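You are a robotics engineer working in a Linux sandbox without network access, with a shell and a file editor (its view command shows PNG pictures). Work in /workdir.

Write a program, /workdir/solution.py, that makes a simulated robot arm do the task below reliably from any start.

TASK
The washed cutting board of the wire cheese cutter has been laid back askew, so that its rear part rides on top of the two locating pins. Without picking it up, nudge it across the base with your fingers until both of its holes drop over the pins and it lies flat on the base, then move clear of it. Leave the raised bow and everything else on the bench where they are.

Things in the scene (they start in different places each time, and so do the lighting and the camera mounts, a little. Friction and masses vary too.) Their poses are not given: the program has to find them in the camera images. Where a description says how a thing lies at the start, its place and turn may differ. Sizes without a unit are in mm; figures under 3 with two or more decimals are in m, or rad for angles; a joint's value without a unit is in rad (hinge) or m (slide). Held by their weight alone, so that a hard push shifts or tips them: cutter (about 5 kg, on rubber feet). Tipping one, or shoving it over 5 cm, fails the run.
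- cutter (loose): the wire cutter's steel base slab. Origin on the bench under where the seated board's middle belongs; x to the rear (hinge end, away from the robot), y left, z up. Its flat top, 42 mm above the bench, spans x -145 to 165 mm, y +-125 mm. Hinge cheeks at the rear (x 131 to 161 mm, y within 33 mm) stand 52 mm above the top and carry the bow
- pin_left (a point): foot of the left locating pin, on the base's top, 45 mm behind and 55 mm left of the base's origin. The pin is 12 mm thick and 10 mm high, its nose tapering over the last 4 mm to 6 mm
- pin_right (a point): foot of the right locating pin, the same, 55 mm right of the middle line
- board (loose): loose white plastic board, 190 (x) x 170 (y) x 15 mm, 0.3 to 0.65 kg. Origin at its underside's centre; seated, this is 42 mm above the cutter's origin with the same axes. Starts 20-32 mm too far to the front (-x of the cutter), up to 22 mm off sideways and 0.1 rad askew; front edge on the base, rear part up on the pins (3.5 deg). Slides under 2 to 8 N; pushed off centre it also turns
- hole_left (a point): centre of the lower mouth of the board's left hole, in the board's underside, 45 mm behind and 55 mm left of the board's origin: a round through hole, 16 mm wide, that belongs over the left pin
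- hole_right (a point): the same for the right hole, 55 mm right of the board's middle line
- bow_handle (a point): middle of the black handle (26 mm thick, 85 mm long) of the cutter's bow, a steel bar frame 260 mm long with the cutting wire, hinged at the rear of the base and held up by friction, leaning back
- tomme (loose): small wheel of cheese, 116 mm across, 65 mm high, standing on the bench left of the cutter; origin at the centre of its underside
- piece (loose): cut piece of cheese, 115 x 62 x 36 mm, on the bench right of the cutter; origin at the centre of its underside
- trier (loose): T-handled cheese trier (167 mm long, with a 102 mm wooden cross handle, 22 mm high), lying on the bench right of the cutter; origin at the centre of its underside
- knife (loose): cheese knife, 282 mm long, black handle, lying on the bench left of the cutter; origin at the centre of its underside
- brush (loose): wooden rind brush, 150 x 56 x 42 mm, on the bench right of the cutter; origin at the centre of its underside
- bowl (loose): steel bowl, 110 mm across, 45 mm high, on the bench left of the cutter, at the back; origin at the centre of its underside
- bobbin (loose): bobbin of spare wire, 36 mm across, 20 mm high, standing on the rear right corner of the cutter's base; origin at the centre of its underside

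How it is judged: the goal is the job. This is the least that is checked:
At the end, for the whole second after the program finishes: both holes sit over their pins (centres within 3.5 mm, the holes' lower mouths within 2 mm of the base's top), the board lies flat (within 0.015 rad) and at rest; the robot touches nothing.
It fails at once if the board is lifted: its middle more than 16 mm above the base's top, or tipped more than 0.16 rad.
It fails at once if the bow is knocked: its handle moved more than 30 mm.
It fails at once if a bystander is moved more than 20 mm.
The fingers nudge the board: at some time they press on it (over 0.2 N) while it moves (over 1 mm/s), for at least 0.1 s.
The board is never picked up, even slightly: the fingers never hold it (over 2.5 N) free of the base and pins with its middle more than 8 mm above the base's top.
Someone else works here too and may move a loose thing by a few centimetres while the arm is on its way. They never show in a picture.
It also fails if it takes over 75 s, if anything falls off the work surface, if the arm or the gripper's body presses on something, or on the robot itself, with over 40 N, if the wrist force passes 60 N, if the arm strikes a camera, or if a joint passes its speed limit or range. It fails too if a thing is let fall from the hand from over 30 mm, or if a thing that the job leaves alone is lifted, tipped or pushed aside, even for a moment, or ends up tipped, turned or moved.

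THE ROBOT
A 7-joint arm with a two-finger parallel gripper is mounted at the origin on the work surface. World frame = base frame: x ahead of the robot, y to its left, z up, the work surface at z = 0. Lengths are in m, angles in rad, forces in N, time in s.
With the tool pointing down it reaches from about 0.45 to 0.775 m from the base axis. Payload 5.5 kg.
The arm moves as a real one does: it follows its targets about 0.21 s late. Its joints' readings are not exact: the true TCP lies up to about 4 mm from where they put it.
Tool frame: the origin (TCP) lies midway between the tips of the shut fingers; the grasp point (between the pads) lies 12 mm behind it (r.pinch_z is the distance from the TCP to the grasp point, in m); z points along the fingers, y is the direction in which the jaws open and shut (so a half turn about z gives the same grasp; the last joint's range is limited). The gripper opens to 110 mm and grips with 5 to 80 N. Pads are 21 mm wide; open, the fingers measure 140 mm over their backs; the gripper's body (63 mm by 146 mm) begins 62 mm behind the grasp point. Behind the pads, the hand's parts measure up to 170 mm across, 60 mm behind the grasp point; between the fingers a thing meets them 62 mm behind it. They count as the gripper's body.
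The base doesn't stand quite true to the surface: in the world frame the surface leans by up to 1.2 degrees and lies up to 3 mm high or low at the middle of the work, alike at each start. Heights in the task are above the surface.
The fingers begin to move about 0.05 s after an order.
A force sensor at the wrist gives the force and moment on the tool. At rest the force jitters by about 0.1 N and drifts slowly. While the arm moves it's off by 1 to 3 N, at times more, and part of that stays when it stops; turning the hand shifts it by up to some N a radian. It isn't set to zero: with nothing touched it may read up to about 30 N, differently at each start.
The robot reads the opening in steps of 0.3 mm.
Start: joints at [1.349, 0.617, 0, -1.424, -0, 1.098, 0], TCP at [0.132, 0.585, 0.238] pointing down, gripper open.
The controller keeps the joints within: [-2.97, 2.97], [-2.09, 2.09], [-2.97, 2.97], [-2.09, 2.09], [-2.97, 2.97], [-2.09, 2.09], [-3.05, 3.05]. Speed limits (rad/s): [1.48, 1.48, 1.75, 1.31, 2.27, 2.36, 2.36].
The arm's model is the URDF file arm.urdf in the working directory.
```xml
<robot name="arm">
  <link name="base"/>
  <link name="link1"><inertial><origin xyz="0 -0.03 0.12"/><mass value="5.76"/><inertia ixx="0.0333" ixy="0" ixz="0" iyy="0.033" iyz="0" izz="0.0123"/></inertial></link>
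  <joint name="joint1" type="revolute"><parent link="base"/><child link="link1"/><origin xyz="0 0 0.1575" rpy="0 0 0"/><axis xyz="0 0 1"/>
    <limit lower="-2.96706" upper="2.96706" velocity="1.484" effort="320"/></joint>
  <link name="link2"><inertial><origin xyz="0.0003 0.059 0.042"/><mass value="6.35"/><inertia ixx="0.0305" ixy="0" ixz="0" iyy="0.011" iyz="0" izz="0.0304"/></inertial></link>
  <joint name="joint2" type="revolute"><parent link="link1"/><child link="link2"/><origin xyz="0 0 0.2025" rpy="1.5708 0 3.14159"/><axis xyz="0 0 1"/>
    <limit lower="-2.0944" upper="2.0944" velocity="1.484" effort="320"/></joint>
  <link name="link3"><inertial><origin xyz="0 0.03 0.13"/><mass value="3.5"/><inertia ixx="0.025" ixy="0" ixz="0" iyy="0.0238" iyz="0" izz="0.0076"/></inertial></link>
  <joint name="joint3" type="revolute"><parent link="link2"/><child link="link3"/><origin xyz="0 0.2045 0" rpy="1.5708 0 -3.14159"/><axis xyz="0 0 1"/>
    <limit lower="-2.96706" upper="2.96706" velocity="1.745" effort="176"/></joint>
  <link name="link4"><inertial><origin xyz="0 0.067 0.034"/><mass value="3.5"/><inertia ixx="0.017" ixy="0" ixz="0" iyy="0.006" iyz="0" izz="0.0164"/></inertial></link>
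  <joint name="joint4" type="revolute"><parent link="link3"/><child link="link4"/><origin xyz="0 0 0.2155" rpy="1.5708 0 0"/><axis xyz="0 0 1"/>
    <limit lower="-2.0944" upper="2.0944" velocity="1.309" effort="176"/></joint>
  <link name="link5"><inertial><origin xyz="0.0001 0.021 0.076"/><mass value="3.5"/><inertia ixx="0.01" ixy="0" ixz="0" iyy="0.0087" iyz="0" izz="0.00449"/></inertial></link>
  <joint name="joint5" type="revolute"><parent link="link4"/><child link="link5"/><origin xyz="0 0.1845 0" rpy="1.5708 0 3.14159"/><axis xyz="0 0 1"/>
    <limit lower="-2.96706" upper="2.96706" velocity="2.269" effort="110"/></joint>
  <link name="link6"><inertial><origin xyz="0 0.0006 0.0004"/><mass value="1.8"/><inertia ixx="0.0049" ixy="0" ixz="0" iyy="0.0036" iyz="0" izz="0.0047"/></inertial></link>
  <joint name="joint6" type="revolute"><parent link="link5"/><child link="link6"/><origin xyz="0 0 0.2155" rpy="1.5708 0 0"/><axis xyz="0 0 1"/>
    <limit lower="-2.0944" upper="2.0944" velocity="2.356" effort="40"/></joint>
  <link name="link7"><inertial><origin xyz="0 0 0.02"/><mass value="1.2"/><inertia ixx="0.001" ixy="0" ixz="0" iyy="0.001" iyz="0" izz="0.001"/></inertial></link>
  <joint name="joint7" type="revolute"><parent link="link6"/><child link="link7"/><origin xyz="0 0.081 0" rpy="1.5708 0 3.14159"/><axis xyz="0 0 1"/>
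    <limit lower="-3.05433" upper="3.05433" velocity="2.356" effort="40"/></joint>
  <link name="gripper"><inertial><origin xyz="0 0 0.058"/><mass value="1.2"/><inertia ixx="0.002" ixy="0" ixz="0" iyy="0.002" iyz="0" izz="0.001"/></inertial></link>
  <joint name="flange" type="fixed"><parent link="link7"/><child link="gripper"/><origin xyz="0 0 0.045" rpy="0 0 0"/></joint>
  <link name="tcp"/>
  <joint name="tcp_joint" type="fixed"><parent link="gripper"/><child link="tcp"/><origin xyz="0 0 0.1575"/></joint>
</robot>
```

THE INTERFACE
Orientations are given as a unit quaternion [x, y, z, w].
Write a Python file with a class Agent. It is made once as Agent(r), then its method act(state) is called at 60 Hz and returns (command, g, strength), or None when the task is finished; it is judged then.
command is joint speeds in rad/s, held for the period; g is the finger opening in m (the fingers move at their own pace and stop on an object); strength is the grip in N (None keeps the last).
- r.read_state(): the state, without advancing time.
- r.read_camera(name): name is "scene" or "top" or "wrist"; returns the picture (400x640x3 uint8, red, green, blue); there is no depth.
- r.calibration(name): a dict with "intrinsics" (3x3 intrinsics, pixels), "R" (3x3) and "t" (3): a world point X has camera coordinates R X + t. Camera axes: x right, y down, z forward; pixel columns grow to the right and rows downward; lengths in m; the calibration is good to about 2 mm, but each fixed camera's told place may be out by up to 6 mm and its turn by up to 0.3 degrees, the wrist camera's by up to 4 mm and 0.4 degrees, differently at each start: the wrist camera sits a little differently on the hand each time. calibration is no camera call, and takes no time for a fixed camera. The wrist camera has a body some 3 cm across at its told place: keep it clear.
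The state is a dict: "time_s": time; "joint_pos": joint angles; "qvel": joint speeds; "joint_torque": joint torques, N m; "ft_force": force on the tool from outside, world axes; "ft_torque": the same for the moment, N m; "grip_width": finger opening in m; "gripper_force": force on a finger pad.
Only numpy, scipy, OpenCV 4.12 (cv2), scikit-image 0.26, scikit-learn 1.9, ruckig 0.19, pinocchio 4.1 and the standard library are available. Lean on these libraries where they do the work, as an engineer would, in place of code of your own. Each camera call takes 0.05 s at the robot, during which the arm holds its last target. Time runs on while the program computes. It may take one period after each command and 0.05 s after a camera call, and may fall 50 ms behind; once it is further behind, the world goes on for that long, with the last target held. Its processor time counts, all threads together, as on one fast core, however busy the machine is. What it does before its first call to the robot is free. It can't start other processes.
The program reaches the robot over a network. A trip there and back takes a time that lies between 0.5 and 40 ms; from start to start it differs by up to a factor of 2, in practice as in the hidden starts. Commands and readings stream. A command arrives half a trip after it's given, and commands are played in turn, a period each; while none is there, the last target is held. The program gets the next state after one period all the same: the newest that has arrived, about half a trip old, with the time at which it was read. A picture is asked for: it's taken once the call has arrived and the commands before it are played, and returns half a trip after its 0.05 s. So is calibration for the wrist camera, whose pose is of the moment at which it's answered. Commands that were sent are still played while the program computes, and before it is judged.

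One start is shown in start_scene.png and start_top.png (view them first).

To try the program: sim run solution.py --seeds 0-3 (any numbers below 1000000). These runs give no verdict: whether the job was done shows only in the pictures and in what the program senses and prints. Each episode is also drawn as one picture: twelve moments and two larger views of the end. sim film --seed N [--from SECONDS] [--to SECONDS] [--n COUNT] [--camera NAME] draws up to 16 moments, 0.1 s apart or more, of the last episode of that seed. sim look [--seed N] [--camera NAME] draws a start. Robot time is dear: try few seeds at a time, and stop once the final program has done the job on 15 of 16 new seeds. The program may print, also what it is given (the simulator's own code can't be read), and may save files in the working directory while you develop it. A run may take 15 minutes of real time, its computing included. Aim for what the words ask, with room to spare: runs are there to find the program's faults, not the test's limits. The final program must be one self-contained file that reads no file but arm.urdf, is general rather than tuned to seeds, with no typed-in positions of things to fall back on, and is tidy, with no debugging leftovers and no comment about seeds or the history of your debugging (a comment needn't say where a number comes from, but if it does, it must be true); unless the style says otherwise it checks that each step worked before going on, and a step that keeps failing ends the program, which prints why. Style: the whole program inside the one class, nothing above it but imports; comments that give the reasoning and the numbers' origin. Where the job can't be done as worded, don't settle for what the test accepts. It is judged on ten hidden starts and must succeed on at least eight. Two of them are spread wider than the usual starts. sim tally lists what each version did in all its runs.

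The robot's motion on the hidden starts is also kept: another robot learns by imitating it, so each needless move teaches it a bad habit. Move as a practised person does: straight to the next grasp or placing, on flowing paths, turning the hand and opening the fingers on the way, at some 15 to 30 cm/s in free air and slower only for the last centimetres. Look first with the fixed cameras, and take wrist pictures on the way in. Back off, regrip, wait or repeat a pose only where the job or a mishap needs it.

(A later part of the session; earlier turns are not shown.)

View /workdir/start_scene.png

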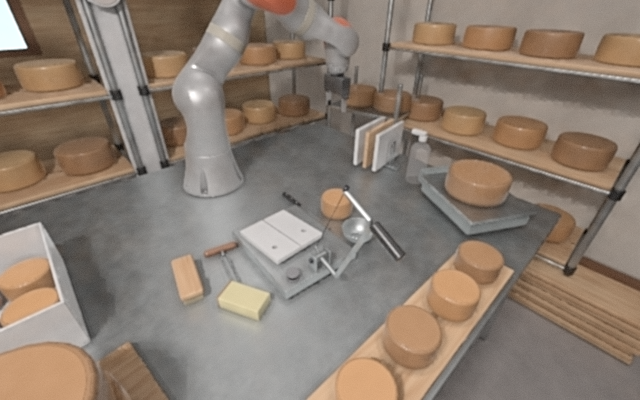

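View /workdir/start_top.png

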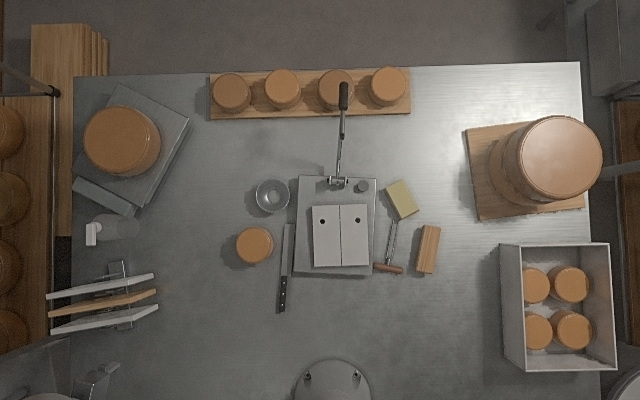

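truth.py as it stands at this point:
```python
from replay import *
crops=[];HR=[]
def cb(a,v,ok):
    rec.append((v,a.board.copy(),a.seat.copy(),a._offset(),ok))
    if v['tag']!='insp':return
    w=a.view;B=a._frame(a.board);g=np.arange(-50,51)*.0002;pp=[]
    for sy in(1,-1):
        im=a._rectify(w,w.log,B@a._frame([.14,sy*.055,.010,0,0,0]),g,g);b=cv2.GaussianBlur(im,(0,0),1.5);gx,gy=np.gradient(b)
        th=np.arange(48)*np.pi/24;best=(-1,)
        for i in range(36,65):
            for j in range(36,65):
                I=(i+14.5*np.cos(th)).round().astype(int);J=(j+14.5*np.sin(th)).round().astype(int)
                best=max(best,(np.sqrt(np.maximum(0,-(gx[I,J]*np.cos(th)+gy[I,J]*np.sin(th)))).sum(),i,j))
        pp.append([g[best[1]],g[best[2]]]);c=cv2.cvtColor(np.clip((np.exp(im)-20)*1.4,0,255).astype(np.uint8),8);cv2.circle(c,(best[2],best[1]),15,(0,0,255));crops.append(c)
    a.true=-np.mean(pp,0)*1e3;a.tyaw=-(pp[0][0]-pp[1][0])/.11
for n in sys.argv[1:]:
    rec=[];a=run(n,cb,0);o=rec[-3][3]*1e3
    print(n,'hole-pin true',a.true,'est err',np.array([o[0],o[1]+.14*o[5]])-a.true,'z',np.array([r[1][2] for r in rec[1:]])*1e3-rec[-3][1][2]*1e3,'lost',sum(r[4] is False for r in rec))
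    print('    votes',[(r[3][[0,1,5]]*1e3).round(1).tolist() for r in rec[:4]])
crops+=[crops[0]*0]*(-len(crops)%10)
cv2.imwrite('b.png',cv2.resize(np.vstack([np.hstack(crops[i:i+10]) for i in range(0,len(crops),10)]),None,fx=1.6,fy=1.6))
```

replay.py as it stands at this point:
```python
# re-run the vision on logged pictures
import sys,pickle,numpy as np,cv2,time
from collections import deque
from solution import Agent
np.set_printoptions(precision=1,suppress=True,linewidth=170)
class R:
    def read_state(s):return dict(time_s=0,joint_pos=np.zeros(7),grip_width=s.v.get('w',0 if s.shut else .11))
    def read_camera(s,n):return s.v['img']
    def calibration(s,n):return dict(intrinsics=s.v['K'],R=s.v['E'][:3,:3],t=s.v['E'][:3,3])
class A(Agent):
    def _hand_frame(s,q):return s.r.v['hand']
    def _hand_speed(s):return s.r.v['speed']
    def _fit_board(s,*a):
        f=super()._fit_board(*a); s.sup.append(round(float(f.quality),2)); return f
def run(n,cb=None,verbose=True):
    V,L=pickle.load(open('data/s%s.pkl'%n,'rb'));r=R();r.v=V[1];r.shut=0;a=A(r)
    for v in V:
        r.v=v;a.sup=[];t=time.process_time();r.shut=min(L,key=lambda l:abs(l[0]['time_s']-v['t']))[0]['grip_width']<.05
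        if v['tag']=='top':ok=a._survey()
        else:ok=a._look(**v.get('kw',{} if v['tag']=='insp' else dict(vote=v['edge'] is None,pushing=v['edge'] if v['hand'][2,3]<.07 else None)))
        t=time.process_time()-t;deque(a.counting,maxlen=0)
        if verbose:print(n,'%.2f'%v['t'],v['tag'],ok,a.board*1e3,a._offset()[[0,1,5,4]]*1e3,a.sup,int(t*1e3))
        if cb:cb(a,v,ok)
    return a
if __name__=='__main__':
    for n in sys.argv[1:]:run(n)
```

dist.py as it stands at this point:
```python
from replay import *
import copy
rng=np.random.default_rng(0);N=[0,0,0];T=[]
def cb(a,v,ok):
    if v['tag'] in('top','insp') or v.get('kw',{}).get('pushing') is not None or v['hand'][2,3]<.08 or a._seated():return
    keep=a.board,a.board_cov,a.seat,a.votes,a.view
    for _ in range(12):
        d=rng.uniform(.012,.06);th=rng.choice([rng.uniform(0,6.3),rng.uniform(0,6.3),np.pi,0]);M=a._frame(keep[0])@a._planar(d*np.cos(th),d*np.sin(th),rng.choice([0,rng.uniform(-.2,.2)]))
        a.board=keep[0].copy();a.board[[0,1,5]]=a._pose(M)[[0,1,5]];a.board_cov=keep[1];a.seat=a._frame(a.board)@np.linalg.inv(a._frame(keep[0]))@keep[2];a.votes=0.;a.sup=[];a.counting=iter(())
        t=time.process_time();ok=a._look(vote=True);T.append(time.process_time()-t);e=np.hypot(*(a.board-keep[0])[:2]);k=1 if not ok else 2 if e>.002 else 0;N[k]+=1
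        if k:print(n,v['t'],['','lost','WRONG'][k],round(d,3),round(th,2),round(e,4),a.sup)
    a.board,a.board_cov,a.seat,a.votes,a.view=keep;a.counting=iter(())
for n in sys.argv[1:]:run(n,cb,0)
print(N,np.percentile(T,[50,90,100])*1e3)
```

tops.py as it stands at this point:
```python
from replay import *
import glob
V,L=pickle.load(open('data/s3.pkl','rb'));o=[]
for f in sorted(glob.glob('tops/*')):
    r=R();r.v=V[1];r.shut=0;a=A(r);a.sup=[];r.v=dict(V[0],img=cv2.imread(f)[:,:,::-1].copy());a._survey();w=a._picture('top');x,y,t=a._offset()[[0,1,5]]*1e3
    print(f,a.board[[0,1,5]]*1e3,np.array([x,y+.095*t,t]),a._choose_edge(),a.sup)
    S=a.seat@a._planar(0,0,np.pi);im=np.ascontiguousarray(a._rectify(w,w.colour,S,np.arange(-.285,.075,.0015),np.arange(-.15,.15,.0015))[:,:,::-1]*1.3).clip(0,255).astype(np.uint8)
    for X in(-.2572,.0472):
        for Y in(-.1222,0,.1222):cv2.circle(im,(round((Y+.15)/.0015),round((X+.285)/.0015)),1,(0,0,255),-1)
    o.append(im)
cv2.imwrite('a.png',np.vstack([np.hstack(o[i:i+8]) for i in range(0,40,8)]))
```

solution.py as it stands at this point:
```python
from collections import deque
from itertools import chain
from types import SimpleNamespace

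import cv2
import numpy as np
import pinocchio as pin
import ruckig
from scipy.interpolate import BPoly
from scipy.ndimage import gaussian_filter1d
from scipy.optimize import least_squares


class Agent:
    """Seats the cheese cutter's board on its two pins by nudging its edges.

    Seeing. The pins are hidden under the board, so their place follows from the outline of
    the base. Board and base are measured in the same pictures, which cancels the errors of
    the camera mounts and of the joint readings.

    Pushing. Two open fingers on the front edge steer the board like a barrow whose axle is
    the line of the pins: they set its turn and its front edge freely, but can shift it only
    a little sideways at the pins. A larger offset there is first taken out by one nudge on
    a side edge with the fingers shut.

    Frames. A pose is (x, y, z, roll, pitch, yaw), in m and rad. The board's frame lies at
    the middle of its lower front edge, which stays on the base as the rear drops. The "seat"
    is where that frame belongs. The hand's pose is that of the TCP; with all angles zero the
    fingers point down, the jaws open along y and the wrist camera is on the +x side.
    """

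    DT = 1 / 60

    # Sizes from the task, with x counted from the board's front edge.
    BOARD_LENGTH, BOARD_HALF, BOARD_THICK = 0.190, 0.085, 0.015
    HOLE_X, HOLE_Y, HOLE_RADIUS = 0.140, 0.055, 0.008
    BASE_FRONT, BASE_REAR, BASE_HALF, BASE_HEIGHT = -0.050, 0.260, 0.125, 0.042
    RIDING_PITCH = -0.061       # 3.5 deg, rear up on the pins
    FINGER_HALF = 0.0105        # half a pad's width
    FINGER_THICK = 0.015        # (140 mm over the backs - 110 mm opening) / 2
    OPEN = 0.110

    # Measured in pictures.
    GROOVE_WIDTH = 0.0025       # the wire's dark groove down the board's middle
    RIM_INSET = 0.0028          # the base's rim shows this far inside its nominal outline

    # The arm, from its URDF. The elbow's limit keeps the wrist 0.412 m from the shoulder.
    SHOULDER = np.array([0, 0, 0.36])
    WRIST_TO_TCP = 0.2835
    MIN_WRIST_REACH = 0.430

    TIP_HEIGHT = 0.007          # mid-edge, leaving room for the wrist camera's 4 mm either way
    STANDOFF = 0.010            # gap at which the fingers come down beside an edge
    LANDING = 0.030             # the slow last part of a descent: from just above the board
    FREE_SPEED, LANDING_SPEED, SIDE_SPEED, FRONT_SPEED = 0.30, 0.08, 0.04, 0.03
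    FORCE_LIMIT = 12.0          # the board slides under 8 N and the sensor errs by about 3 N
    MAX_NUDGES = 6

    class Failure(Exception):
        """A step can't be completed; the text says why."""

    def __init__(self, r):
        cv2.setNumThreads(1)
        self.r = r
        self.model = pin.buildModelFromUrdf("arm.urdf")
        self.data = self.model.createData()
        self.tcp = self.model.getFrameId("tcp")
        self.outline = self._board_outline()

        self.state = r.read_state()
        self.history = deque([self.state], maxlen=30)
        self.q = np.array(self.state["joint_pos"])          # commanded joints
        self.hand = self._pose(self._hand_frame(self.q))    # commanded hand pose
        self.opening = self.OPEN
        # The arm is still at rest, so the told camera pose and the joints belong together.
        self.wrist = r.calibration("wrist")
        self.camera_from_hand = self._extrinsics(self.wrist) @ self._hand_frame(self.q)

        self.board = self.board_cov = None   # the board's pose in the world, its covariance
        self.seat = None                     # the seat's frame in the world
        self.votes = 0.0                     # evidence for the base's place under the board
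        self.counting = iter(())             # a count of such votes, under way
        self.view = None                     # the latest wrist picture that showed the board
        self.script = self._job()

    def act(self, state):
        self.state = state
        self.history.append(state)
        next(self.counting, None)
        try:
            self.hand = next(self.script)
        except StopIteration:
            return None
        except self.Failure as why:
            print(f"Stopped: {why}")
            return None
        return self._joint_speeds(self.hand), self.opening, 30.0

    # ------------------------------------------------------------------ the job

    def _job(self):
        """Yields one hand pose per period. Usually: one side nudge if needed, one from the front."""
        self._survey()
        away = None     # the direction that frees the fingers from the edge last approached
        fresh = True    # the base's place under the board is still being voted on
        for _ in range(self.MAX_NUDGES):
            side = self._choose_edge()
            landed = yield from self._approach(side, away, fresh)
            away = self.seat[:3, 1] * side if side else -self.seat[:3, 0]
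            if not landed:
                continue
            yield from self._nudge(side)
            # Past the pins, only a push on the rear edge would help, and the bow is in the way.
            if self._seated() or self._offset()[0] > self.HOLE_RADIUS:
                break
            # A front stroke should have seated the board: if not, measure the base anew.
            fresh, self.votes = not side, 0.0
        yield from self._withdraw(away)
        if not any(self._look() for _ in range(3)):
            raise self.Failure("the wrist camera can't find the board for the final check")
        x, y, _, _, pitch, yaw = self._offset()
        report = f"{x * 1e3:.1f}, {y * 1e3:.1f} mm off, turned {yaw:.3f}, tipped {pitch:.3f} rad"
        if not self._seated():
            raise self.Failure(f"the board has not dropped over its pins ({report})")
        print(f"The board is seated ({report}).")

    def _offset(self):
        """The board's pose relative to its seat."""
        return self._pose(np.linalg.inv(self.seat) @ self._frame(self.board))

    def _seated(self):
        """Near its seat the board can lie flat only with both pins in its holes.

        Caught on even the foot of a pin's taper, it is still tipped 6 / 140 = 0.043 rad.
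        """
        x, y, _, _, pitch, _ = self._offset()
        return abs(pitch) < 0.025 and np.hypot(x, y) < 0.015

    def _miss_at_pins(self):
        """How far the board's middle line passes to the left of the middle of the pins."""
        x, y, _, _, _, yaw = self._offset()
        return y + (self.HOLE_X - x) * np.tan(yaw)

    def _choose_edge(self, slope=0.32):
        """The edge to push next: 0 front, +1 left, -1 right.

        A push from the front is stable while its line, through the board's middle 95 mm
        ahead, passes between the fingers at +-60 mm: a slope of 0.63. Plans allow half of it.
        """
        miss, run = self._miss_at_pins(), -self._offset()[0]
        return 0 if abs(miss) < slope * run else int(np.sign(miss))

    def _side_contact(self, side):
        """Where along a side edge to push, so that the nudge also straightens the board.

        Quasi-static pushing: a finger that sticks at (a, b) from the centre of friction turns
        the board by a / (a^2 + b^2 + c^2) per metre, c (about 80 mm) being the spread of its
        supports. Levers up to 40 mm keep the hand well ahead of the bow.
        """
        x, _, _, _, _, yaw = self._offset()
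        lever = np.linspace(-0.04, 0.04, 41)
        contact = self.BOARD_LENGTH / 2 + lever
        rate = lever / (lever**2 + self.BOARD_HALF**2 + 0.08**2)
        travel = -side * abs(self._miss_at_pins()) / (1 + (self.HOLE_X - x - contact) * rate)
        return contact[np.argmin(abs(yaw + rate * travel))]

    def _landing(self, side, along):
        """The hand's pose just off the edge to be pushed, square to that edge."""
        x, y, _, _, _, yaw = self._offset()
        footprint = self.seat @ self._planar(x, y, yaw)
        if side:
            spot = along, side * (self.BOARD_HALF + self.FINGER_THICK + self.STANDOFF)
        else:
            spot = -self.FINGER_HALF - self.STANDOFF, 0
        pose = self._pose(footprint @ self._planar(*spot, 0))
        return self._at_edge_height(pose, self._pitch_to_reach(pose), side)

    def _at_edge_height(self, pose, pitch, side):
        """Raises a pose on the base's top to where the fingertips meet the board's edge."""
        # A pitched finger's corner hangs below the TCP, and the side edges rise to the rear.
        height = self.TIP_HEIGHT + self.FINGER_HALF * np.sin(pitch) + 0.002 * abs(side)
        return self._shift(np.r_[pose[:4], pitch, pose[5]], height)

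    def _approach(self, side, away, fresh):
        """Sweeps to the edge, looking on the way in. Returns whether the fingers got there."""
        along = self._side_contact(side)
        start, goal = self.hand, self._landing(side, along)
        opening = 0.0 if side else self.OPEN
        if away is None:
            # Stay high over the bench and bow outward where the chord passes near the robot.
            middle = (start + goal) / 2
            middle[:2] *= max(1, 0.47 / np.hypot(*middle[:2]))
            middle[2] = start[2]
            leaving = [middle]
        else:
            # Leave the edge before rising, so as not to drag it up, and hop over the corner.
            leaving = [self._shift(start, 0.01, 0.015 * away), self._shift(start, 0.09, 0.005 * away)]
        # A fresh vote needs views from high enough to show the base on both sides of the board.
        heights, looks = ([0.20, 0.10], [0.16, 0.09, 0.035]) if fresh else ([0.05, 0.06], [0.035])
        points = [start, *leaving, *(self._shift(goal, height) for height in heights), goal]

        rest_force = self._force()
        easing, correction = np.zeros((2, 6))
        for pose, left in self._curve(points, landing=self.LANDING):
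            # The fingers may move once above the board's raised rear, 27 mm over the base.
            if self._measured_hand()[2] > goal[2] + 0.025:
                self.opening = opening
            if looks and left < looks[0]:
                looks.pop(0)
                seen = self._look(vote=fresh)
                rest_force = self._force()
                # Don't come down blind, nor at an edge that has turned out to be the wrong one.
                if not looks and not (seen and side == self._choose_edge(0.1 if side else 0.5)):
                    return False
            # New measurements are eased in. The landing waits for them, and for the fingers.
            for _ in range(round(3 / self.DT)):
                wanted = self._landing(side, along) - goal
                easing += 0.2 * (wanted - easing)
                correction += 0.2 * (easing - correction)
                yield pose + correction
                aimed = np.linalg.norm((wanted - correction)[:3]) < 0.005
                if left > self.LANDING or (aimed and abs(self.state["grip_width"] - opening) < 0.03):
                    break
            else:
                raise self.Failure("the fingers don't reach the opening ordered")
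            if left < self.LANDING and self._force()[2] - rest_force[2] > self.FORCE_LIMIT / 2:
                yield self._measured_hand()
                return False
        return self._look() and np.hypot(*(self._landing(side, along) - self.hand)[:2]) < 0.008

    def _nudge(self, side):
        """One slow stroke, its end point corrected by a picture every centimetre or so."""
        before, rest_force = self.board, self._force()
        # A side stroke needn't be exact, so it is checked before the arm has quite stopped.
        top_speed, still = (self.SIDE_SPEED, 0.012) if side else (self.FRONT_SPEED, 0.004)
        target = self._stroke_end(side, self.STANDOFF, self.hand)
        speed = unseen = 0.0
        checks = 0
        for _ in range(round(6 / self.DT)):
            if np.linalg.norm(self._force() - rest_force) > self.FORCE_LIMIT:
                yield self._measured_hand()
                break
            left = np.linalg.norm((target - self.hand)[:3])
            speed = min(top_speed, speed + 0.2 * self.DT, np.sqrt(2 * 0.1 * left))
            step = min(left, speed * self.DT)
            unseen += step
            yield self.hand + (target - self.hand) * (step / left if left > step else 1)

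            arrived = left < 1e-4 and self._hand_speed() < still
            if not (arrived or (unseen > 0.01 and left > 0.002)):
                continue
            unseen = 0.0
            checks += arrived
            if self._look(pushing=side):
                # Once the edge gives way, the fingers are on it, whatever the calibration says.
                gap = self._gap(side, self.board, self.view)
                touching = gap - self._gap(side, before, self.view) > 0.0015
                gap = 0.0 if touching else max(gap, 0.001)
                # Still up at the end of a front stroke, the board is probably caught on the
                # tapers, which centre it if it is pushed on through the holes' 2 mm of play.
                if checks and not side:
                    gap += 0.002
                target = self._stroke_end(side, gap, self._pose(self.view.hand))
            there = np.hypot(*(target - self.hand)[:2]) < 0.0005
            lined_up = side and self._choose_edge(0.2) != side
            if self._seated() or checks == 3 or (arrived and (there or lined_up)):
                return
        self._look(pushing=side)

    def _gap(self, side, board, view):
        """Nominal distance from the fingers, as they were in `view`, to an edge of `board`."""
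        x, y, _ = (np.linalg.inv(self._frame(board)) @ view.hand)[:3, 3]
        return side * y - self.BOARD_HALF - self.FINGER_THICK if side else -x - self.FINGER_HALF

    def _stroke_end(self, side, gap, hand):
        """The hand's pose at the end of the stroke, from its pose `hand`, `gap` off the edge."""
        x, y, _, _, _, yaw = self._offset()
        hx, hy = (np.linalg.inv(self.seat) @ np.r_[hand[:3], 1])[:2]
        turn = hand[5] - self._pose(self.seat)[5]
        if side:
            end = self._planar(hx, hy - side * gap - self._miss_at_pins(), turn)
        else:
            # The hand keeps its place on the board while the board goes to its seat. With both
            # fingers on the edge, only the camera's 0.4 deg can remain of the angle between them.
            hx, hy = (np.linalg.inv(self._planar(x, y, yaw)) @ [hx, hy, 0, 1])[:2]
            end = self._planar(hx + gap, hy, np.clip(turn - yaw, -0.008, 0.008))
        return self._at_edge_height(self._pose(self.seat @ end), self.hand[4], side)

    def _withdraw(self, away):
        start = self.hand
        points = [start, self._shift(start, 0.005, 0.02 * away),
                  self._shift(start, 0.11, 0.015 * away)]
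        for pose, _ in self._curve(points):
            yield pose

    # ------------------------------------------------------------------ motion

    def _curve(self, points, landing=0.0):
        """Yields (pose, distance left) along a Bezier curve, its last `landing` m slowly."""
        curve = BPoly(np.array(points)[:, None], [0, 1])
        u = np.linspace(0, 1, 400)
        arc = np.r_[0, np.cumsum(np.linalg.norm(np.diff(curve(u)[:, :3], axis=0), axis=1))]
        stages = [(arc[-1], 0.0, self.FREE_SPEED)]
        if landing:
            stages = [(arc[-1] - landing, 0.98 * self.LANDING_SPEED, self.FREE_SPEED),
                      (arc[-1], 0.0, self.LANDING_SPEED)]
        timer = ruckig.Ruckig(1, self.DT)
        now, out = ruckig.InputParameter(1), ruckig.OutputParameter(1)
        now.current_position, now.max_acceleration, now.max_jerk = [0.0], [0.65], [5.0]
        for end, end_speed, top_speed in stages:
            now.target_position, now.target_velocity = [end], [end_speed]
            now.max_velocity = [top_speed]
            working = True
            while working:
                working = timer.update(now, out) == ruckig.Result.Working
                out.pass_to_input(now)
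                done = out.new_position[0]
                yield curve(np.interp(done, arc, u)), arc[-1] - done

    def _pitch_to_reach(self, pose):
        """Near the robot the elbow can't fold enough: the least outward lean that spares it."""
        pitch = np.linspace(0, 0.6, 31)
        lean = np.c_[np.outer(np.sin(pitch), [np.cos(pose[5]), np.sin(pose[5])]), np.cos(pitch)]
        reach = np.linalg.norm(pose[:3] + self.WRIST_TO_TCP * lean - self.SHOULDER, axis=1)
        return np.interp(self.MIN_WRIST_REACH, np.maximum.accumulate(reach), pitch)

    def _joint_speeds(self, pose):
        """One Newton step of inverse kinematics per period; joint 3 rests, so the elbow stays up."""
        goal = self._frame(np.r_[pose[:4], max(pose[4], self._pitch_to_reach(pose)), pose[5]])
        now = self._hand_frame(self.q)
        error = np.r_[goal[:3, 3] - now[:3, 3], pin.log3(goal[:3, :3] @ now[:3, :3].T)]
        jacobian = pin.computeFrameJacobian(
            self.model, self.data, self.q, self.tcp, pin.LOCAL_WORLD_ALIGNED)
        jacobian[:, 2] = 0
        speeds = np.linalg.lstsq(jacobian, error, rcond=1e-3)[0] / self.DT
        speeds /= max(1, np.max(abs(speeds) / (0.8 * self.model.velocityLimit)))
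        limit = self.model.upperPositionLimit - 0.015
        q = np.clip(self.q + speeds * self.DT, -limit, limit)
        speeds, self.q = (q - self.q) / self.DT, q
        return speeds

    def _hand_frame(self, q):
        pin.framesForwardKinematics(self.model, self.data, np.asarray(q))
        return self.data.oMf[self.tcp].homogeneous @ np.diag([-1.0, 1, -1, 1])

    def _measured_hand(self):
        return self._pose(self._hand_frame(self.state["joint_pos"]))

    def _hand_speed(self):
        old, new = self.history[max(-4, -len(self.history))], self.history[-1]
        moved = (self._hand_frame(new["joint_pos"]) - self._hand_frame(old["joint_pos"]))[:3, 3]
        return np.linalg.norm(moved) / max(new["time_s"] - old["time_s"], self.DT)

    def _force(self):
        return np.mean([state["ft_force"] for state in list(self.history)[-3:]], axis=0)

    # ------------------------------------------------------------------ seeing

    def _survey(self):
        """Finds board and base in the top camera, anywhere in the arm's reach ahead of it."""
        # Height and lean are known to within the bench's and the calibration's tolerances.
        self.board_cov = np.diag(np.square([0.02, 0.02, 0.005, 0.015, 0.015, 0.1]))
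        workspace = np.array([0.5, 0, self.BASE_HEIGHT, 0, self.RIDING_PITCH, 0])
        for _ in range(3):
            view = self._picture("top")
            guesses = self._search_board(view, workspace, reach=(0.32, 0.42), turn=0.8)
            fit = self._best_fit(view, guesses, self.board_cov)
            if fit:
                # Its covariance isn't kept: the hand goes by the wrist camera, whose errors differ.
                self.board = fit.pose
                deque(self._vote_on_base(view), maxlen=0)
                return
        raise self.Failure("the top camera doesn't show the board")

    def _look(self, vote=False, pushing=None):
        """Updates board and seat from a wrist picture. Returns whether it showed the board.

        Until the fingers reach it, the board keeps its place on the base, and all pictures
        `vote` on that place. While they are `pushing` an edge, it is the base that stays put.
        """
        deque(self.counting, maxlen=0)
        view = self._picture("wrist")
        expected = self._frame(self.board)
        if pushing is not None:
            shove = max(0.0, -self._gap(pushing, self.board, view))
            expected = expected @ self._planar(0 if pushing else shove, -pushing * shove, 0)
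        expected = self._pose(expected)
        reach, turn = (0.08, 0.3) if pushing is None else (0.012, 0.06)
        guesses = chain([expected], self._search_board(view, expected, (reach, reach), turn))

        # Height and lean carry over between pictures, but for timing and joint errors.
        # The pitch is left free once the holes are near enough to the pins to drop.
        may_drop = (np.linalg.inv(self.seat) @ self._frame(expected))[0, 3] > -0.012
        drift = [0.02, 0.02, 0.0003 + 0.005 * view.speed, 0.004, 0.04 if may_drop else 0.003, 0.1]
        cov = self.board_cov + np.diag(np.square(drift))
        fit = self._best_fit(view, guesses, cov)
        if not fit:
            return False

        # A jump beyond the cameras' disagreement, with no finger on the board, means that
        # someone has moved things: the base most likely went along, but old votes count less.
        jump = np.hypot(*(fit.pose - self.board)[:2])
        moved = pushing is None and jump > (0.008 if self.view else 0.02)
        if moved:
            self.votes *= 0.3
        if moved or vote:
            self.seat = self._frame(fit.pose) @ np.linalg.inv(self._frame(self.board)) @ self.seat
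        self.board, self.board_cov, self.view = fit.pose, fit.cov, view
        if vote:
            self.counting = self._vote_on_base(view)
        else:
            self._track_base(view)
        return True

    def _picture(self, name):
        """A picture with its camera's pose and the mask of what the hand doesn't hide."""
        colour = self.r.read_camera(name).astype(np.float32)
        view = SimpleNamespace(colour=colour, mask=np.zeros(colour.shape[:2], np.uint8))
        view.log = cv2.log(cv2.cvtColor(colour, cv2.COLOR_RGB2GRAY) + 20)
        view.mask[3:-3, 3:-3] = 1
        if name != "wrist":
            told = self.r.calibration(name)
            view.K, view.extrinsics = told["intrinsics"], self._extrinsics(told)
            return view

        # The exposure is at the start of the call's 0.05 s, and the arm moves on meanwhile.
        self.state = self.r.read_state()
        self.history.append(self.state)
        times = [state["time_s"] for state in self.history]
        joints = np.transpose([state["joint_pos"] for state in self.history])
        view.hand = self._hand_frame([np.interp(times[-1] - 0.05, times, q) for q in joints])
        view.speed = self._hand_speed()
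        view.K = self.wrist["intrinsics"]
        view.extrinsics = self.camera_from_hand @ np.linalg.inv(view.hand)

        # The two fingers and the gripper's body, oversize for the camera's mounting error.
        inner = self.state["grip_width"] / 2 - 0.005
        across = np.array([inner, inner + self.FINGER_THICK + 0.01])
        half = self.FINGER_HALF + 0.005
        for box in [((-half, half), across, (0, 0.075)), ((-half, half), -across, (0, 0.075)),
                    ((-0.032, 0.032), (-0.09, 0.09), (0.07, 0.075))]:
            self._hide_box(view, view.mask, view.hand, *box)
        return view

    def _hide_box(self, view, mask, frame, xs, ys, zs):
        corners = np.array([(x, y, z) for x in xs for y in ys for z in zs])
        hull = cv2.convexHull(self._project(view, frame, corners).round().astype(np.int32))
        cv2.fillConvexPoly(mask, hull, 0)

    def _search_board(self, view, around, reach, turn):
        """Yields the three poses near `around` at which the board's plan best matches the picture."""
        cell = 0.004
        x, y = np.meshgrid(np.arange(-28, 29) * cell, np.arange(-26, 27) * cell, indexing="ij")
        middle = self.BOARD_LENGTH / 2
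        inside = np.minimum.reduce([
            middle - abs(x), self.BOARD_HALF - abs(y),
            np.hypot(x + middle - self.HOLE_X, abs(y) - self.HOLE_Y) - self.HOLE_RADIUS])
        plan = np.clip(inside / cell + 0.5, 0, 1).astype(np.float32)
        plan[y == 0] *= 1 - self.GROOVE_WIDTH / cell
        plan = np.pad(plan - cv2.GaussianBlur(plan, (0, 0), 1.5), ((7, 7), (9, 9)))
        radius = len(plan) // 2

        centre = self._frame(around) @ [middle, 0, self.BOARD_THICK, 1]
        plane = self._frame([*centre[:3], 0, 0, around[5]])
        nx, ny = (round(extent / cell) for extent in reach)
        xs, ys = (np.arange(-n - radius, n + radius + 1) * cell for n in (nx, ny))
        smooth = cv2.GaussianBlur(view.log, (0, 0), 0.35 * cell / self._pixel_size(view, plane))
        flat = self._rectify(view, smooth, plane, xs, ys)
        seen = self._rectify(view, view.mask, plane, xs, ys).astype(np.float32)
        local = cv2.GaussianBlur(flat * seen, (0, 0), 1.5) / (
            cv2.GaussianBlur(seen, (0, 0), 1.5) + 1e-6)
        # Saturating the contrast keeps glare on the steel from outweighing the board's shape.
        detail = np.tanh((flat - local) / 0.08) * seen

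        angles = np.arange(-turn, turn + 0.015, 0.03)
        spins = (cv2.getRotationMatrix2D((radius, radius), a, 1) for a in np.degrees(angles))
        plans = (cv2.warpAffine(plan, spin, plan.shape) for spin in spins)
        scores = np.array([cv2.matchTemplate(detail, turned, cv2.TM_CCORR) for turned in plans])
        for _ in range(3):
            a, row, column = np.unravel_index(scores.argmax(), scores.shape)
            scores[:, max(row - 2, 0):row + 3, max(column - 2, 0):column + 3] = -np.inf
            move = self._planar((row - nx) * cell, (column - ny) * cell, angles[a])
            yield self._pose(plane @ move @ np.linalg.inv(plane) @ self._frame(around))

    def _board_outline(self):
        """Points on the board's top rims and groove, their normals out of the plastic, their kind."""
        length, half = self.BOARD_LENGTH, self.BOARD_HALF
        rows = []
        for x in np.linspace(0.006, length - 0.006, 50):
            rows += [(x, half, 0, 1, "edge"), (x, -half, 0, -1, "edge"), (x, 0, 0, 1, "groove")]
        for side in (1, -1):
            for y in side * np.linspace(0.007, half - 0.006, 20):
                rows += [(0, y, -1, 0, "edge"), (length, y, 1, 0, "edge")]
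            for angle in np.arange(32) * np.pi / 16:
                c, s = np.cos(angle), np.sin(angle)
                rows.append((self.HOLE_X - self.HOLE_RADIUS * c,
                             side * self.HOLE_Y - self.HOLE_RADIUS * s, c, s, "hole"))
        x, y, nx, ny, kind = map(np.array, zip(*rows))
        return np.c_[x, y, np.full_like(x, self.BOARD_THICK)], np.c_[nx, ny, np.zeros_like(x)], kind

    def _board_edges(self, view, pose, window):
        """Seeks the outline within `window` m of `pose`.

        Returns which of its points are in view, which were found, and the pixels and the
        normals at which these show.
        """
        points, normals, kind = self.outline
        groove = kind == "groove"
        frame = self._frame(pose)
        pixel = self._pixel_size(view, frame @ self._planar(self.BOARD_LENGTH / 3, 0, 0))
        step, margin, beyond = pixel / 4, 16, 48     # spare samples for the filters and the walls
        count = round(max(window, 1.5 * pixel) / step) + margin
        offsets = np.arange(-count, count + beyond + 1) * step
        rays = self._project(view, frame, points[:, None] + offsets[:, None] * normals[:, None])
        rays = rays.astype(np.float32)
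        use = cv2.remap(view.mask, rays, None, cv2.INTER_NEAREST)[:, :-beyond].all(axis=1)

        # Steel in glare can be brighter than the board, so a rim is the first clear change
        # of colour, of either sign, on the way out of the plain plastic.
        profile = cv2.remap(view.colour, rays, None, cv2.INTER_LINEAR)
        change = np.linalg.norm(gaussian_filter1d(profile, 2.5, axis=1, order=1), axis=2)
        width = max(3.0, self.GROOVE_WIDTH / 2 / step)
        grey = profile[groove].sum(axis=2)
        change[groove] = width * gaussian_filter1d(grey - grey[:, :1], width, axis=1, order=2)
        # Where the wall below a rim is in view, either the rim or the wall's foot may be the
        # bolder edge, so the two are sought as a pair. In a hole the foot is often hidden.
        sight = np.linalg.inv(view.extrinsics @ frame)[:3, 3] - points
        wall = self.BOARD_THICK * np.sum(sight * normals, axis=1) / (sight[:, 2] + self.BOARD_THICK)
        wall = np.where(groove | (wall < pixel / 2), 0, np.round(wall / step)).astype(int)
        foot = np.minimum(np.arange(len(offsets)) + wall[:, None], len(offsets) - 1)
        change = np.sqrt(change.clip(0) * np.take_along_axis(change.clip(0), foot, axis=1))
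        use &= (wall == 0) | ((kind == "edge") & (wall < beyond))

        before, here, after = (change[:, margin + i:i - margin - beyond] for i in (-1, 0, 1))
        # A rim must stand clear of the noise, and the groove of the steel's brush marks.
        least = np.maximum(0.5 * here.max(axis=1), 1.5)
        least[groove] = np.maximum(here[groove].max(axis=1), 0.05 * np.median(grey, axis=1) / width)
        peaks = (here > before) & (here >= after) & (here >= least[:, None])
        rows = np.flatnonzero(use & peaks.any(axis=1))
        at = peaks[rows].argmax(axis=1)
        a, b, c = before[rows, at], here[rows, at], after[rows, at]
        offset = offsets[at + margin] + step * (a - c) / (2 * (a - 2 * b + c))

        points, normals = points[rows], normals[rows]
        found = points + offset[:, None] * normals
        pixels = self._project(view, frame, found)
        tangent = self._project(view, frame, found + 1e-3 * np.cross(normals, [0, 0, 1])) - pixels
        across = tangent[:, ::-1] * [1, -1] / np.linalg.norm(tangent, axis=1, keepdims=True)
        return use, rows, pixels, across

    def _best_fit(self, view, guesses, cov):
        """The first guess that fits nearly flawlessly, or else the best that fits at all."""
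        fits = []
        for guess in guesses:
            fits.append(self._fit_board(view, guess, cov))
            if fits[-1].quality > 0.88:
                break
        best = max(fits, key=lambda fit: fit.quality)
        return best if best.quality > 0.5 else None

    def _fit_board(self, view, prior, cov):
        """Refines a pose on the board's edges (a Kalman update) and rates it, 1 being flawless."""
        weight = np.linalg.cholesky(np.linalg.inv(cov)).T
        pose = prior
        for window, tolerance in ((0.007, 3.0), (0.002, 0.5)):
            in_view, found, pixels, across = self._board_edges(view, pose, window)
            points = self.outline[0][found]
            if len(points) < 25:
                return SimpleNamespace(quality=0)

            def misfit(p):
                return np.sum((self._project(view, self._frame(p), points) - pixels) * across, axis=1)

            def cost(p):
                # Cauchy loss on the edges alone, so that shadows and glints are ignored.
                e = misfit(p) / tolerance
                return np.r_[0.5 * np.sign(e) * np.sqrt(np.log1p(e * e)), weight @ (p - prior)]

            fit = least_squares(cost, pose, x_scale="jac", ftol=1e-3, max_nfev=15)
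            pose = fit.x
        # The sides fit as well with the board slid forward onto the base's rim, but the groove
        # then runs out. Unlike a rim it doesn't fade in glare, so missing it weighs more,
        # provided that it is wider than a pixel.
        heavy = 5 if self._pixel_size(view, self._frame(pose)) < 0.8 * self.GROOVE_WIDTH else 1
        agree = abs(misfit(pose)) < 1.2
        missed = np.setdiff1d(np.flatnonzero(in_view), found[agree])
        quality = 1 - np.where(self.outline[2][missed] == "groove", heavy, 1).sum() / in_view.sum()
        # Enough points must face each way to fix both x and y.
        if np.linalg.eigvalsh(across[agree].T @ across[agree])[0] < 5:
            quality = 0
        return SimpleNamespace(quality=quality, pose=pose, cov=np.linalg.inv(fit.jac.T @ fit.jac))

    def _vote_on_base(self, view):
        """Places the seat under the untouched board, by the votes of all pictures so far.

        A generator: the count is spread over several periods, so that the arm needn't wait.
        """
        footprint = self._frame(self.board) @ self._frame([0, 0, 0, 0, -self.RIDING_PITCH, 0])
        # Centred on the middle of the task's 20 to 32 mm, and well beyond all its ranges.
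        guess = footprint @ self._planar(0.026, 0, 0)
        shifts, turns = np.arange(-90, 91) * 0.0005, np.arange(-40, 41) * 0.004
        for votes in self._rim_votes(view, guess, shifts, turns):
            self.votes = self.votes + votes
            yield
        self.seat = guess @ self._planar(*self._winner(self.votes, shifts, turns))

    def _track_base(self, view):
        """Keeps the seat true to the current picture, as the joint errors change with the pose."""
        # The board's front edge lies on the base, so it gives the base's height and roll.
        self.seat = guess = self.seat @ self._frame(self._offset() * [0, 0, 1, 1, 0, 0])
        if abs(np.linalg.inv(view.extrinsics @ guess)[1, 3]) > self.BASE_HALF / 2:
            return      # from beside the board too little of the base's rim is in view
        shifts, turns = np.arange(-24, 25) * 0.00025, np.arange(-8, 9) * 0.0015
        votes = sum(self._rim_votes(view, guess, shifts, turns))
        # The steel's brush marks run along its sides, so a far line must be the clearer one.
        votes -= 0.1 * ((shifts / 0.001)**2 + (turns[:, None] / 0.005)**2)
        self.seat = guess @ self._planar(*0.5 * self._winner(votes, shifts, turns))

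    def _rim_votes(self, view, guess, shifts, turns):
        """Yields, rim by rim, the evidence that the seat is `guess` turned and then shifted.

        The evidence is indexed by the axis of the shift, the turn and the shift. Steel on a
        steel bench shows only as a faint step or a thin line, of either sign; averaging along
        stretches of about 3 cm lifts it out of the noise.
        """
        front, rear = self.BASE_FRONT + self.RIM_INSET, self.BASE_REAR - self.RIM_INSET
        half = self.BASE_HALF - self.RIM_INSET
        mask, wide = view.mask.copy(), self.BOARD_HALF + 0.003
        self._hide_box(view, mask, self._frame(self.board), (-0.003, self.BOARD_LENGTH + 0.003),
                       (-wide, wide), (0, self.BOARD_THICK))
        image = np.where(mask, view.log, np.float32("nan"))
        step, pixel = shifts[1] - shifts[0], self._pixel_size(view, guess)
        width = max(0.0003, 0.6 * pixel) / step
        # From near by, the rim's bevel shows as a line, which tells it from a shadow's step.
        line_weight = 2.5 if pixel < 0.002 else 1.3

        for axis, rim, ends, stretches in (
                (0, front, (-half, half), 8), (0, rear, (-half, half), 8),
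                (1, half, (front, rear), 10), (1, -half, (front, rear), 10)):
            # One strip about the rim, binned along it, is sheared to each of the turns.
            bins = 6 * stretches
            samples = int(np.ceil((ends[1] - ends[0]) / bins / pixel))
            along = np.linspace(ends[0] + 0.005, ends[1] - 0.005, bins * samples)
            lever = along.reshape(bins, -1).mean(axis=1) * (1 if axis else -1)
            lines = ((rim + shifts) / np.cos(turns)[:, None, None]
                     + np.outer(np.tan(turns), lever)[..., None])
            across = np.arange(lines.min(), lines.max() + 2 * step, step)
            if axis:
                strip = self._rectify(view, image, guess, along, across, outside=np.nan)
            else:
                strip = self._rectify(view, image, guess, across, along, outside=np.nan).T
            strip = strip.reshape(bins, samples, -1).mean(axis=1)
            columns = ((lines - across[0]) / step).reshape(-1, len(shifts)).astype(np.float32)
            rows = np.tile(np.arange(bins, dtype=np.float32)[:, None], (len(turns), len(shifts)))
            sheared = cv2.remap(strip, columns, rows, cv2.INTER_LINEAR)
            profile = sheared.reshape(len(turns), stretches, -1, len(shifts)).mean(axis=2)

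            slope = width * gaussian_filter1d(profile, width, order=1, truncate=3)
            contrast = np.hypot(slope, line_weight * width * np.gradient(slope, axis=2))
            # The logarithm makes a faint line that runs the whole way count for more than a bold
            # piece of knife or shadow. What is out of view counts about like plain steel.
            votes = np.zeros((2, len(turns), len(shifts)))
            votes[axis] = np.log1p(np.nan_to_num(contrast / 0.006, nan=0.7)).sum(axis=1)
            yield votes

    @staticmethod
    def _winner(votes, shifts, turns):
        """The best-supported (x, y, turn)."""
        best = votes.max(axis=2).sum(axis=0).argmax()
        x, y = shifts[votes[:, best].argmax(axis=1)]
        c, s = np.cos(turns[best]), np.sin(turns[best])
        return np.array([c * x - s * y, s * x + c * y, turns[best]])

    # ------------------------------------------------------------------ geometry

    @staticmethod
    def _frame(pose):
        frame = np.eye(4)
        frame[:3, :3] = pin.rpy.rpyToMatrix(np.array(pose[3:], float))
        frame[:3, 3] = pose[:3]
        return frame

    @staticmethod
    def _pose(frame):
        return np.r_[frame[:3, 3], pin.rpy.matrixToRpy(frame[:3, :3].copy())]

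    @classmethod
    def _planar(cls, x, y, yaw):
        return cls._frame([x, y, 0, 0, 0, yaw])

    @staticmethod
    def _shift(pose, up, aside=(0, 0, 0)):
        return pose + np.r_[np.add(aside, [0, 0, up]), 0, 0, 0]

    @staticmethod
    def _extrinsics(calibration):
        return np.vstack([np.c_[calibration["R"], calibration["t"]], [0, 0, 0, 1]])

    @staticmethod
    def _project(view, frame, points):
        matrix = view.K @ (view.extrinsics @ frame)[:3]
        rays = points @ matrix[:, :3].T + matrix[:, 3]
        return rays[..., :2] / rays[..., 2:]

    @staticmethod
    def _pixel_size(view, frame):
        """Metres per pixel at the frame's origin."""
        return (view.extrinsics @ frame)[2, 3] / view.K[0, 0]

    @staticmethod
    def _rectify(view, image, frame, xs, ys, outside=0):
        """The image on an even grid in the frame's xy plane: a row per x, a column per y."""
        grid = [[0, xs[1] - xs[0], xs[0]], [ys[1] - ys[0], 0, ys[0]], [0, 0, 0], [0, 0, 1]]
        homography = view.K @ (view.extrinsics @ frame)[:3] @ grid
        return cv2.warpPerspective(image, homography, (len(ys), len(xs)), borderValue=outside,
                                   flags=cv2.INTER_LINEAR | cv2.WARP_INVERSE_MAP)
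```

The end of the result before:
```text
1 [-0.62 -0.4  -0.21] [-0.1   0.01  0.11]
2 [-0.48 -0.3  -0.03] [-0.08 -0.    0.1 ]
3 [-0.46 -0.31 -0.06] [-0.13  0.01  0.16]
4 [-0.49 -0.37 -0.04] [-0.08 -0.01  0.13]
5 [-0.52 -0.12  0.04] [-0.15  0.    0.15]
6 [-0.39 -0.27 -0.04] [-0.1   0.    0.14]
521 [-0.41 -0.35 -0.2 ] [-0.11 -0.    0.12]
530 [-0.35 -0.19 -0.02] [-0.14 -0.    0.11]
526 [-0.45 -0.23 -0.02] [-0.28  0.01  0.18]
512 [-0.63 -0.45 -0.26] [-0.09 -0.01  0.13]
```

```bash
cd /workdir; export OMP_NUM_THREADS=1; python3 - <<'E'
s=open('solution.py').read()
def rep(a,b):
    global s
    assert s.count(a)==1,(s.count(a),a)
    s=s.replace(a,b)
rep('''                rows.append((self.HOLE_X - self.HOLE_RADIUS * c,
                             side * self.HOLE_Y - self.HOLE_RADIUS * s, c, s, "hole"))''','''                rows.append((self.HOLE_X - radius * c, side * self.HOLE_Y - radius * s, c, s, "hole"))''')
rep('''        length, half = self.BOARD_LENGTH, self.BOARD_HALF
''','''        length, half = self.BOARD_LENGTH, self.BOARD_HALF
        radius = self.HOLE_RADIUS + self.HOLE_BEVEL
''')
rep("            for angle in np.arange(32) * np.pi / 16:","            # Densely: from close beside the board, one hole may be all that fixes it lengthwise.\n            for angle in np.arange(36) * np.pi / 18:")
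rep("    RIM_INSET = ","    HOLE_BEVEL = 0.0003         # a hole's rim shows this far outside its nominal radius\n    RIM_INSET = ")
rep("[0] < 5:","[0] < 2.5:")
rep("(0.08, 0.3) if","(0.072, 0.24) if")
rep('''            if fits[-1].quality > 0.88:
''','''            if fits[-1].quality > 0.88 or sum(fit.quality > 0.7 for fit in fits) == 2:
''')
rep('"""The first guess that fits nearly flawlessly, or else the best that fits at all."""','"""Tries guesses until one fits very well or two fit fairly. Returns the best, or None."""')
open('solution.py','w').write(s)
E
S="0 1 2 3 4 5 6 521 530 526"; python3 truth.py $S | grep -v votes; python3 replay.py 512 | head -14; python3 replay.py $S | awk -F'[' '{print $NF}' | tr '\n' ' '; python3 dist.py $S; python3 tops.py | awk -F'[' '{print $NF}' | tr '\n' ' '
```

```text
0 hole-pin true [ 0.2 -0. ] est err [-0.1 -0.6] z [-1.3 -2.1 -0.3 -0.2 -0.3 -0.2  0.   0.2  0.3] lost 0
1 hole-pin true [ 2. -0.] est err [ 0.2 -0.2] z [-1.5 -1.4 -1.  -0.8 -0.7 -0.9 -0.4 -0.1 -0.1 -0.   0.1  0.   0.  -0.1 -0.1] lost 0
2 hole-pin true [0.3 0.6] est err [ 0.8 -0.5] z [-0.8 -1.6 -1.4 -1.7 -1.6 -1.5 -1.3 -0.8 -0.9 -0.5 -0.3 -0.2  0.   0.  -0. ] lost 0
3 hole-pin true [0.3 0.4] est err [ 0.2 -0.2] z [-1.1 -0.7 -0.4 -0.2 -0.2 -0.1 -0.   0.  -0.1  0.1] lost 0
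4 hole-pin true [0.7 0.4] est err [-0.4 -0.8] z [-0.5 -0.1  0.3  0.4  0.4  0.3  0.1 -0.6 -0.4 -0.2 -0.1 -0.1  0.   0.1  0.2] lost 0
5 hole-pin true [1.9 0.2] est err [-0.3  0.1] z [ 0.6  1.   1.7  1.3  1.   0.9  0.3  0.  -0.1 -0.   0.   0.  -0.  -0. ] lost 0
6 hole-pin true [ 0.3 -0.1] est err [ 0.4 -0.5] z [-3.2 -2.2 -1.2 -1.2 -0.9 -1.  -0.5 -0.3 -0.3 -0.2 -0.1  0.  -0.1 -0. ] lost 0
521 hole-pin true [1.  0.4] est err [0.6 0.8] z [-1.3 -0.4  0.  -0.1 -0.3 -0.5 -0.4 -0.9 -0.5 -0.2 -0.1  0.   0.   0.2  0.1] lost 0
530 hole-pin true [1.4 0.2] est err [-0. -1.] z [-1.1 -0.5 -0.1 -0.4 -0.1 -0.1 -0.2  0.   0.4  0.2] lost 0
526 hole-pin true [0.3 0.4] est err [ 0.1 -0. ] z [ 0.5  0.1 -1.2 -0.8 -0.7 -0.6 -0.8 -0.7 -0.4 -1.  -0.4 -0.3 -0.2  0.   0.1  0. ] lost 0
512 0.01 top None [ 366.   162.1   42.6    2.9  -63.1 -214.7] [-28.   19.9 -52.  -61. ] [1.0] 91
512 1.90 LOST False [ 366.   162.1   42.6    2.9  -63.1 -214.7] [-28.   19.9 -52.  -61. ] [-0.41, 0.03, -0.18, -0.14] 68
512 2.27 vote True [ 365.8  157.4   43.1   15.   -54.7 -225.8] [-25.9  22.9 -72.  -61. ] [0.89] 13
512 2.64 vote True [ 365.2  159.2   45.    18.   -44.9 -222.6] [-25.9  22.9 -72.  -61. ] [0.95] 17
512 3.28 LOST True [ 365.9  159.2   46.    17.9  -47.4 -219.8] [-25.2  23.  -69.1 -63.5] [1.0] 14
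512 3.94 LOST True [ 365.8  159.3   48.6   18.   -48.3 -220.3] [-25.9  22.9 -72.  -61. ] [1.0] 14
512 4.30 vote True [ 365.3  159.5   48.9   24.   -47.4 -221. ] [-26.9  22.7 -64.  -61. ] [0.89] 15
512 4.74 vote True [ 365.3  159.6   45.6   21.7  -44.4 -221.3] [-26.9  22.7 -64.  -61. ] [0.92] 15
512 5.38 LOST True [ 365.9  159.3   46.2   21.3  -46.4 -220.5] [-26.3  22.5 -63.3 -63. ] [1.0] 16
512 6.05 LOST True [ 365.9  159.4   50.1   20.3  -48.7 -219.8] [-26.9  22.7 -64.  -61. ] [0.95] 14
512 6.44 vote True [ 365.2  159.2   49.2   21.1  -46.4 -222. ] [-26.9  23.4 -72.  -61. ] [0.85, 0.85] 39
512 6.88 vote True [ 364.9  160.3   45.6   23.9  -39.9 -225.2] [-26.9  23.4 -72.  -61. ] [0.9] 18
512 7.53 LOST True [ 365.8  159.5   46.2   23.3  -42.9 -221.3] [-26.   22.7 -68.1 -63.9] [1.0] 14
512 8.18 LOST True [ 365.8  159.6   49.    23.   -45.2 -221.2] [-26.9  23.4 -72.  -61. ] [1.0] 13
1.0] 114 0.62, 0.98] 42 1.0] 14 1.0] 15 0.98] 20 0.99] 18 0.99] 18 0.98] 19 1.0] 15 1.0] 16 1.0] 79 -0.48, 1.0] 35 0.97] 12 0.99] 14 1.0] 13 0.9] 13 0.93] 13 0.91] 16 0.92] 18 0.98] 21 0.93] 21 0.95] 19 0.92] 21 0.98] 19 0.89] 17 1.0] 15 1.0] 78 0.35, 0.95] 38 0.97] 12 0.97] 13 0.98] 13 0.97] 12 0.95] 12 0.95] 14 0.98] 18 0.98] 19 0.99] 18 0.98] 18 0.97] 18 0.94] 20 1.0] 16 0.99] 15 1.0] 84 0.98] 14 0.96] 14 1.0] 16 0.96] 20 0.96] 19 0.96] 21 0.98] 19 0.9] 24 1.0] 16 1.0] 17 1.0] 83 0.96] 12 0.95] 12 0.94] 12 0.92] 13 0.89] 13 0.94] 13 0.91] 12 0.99] 16 1.0] 17 1.0] 17 1.0] 18 1.0] 18 0.94] 19 1.0] 15 0.99] 15 1.0] 77 0.99] 13 0.99] 12 0.94] 12 0.94] 13 0.95] 12 0.92] 14 0.89] 17 0.96] 18 0.97] 17 0.98] 18 0.99] 19 0.97] 19 0.93] 14 0.99] 14 1.0] 76 0.95] 12 0.97] 12 0.89] 12 0.98] 12 0.95] 12 0.78, 0.98] 29 1.0] 15 0.99] 17 1.0] 18 1.0] 17 1.0] 18 1.0] 18 1.0] 14 1.0] 14 0.99] 77 0.88] 13 1.0] 12 0.99] 12 0.97] 13 1.0] 11 0.97] 13 0.99] 13 0.98] 16 0.97] 18 0.97] 17 0.98] 18 0.98] 19 0.81, 0.96] 41 0.97] 15 0.98] 14 1.0] 77 0.96] 13 0.93] 13 0.95] 12 0.89] 19 0.95] 17 0.96] 17 0.95] 17 0.94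] 18 0.99] 16 0.99] 15 1.0] 82 0.61, 0.71, 0.47, 0.46] 61 0.81, 0.81] 35 0.89] 13 1.0] 14 1.0] 12 1.0] 13 0.94] 13 0.94] 13 0.84, 0.84] 41 0.99] 18 0.97] 18 0.98] 18 0.92] 19 1.0] 19 0.91] 16 0.95] 16 530 2.7 WRONG 0.015 0.0 0.0226 [0.0, 0.52, 0.41, 0.3]
530 2.7 WRONG 0.016 3.7 0.0227 [-0.61, 0.52, 0.36, 0.22]
530 2.7 WRONG 0.013 1.97 0.0226 [-0.58, 0.52, 0.42, 0.24]
530 2.7 WRONG 0.033 3.14 0.0226 [0.49, 0.4, 0.52, 0.3]
530 2.7 lost 0.037 3.14 0.0373 [-0.66, 0.23, -0.46, 0.37]
[439, 1, 4] [39.8 61.9 82. ]
1.0] 1.0] 0.99] 0.99] 1.0] 1.0] 1.0] 1.0] 1.0] 1.0] 0.99] 1.0] 1.0] 1.0] 0.97] 1.0] 1.0] 1.0] 1.0] 1.0] 1.0] 1.0] 1.0] 0.99] 1.0] 1.0] 1.0] 1.0] 1.0] 1.0] 1.0] 1.0] 1.0] 1.0] 1.0] 1.0] 1.0] 1.0] 1.0] 1.0]
```

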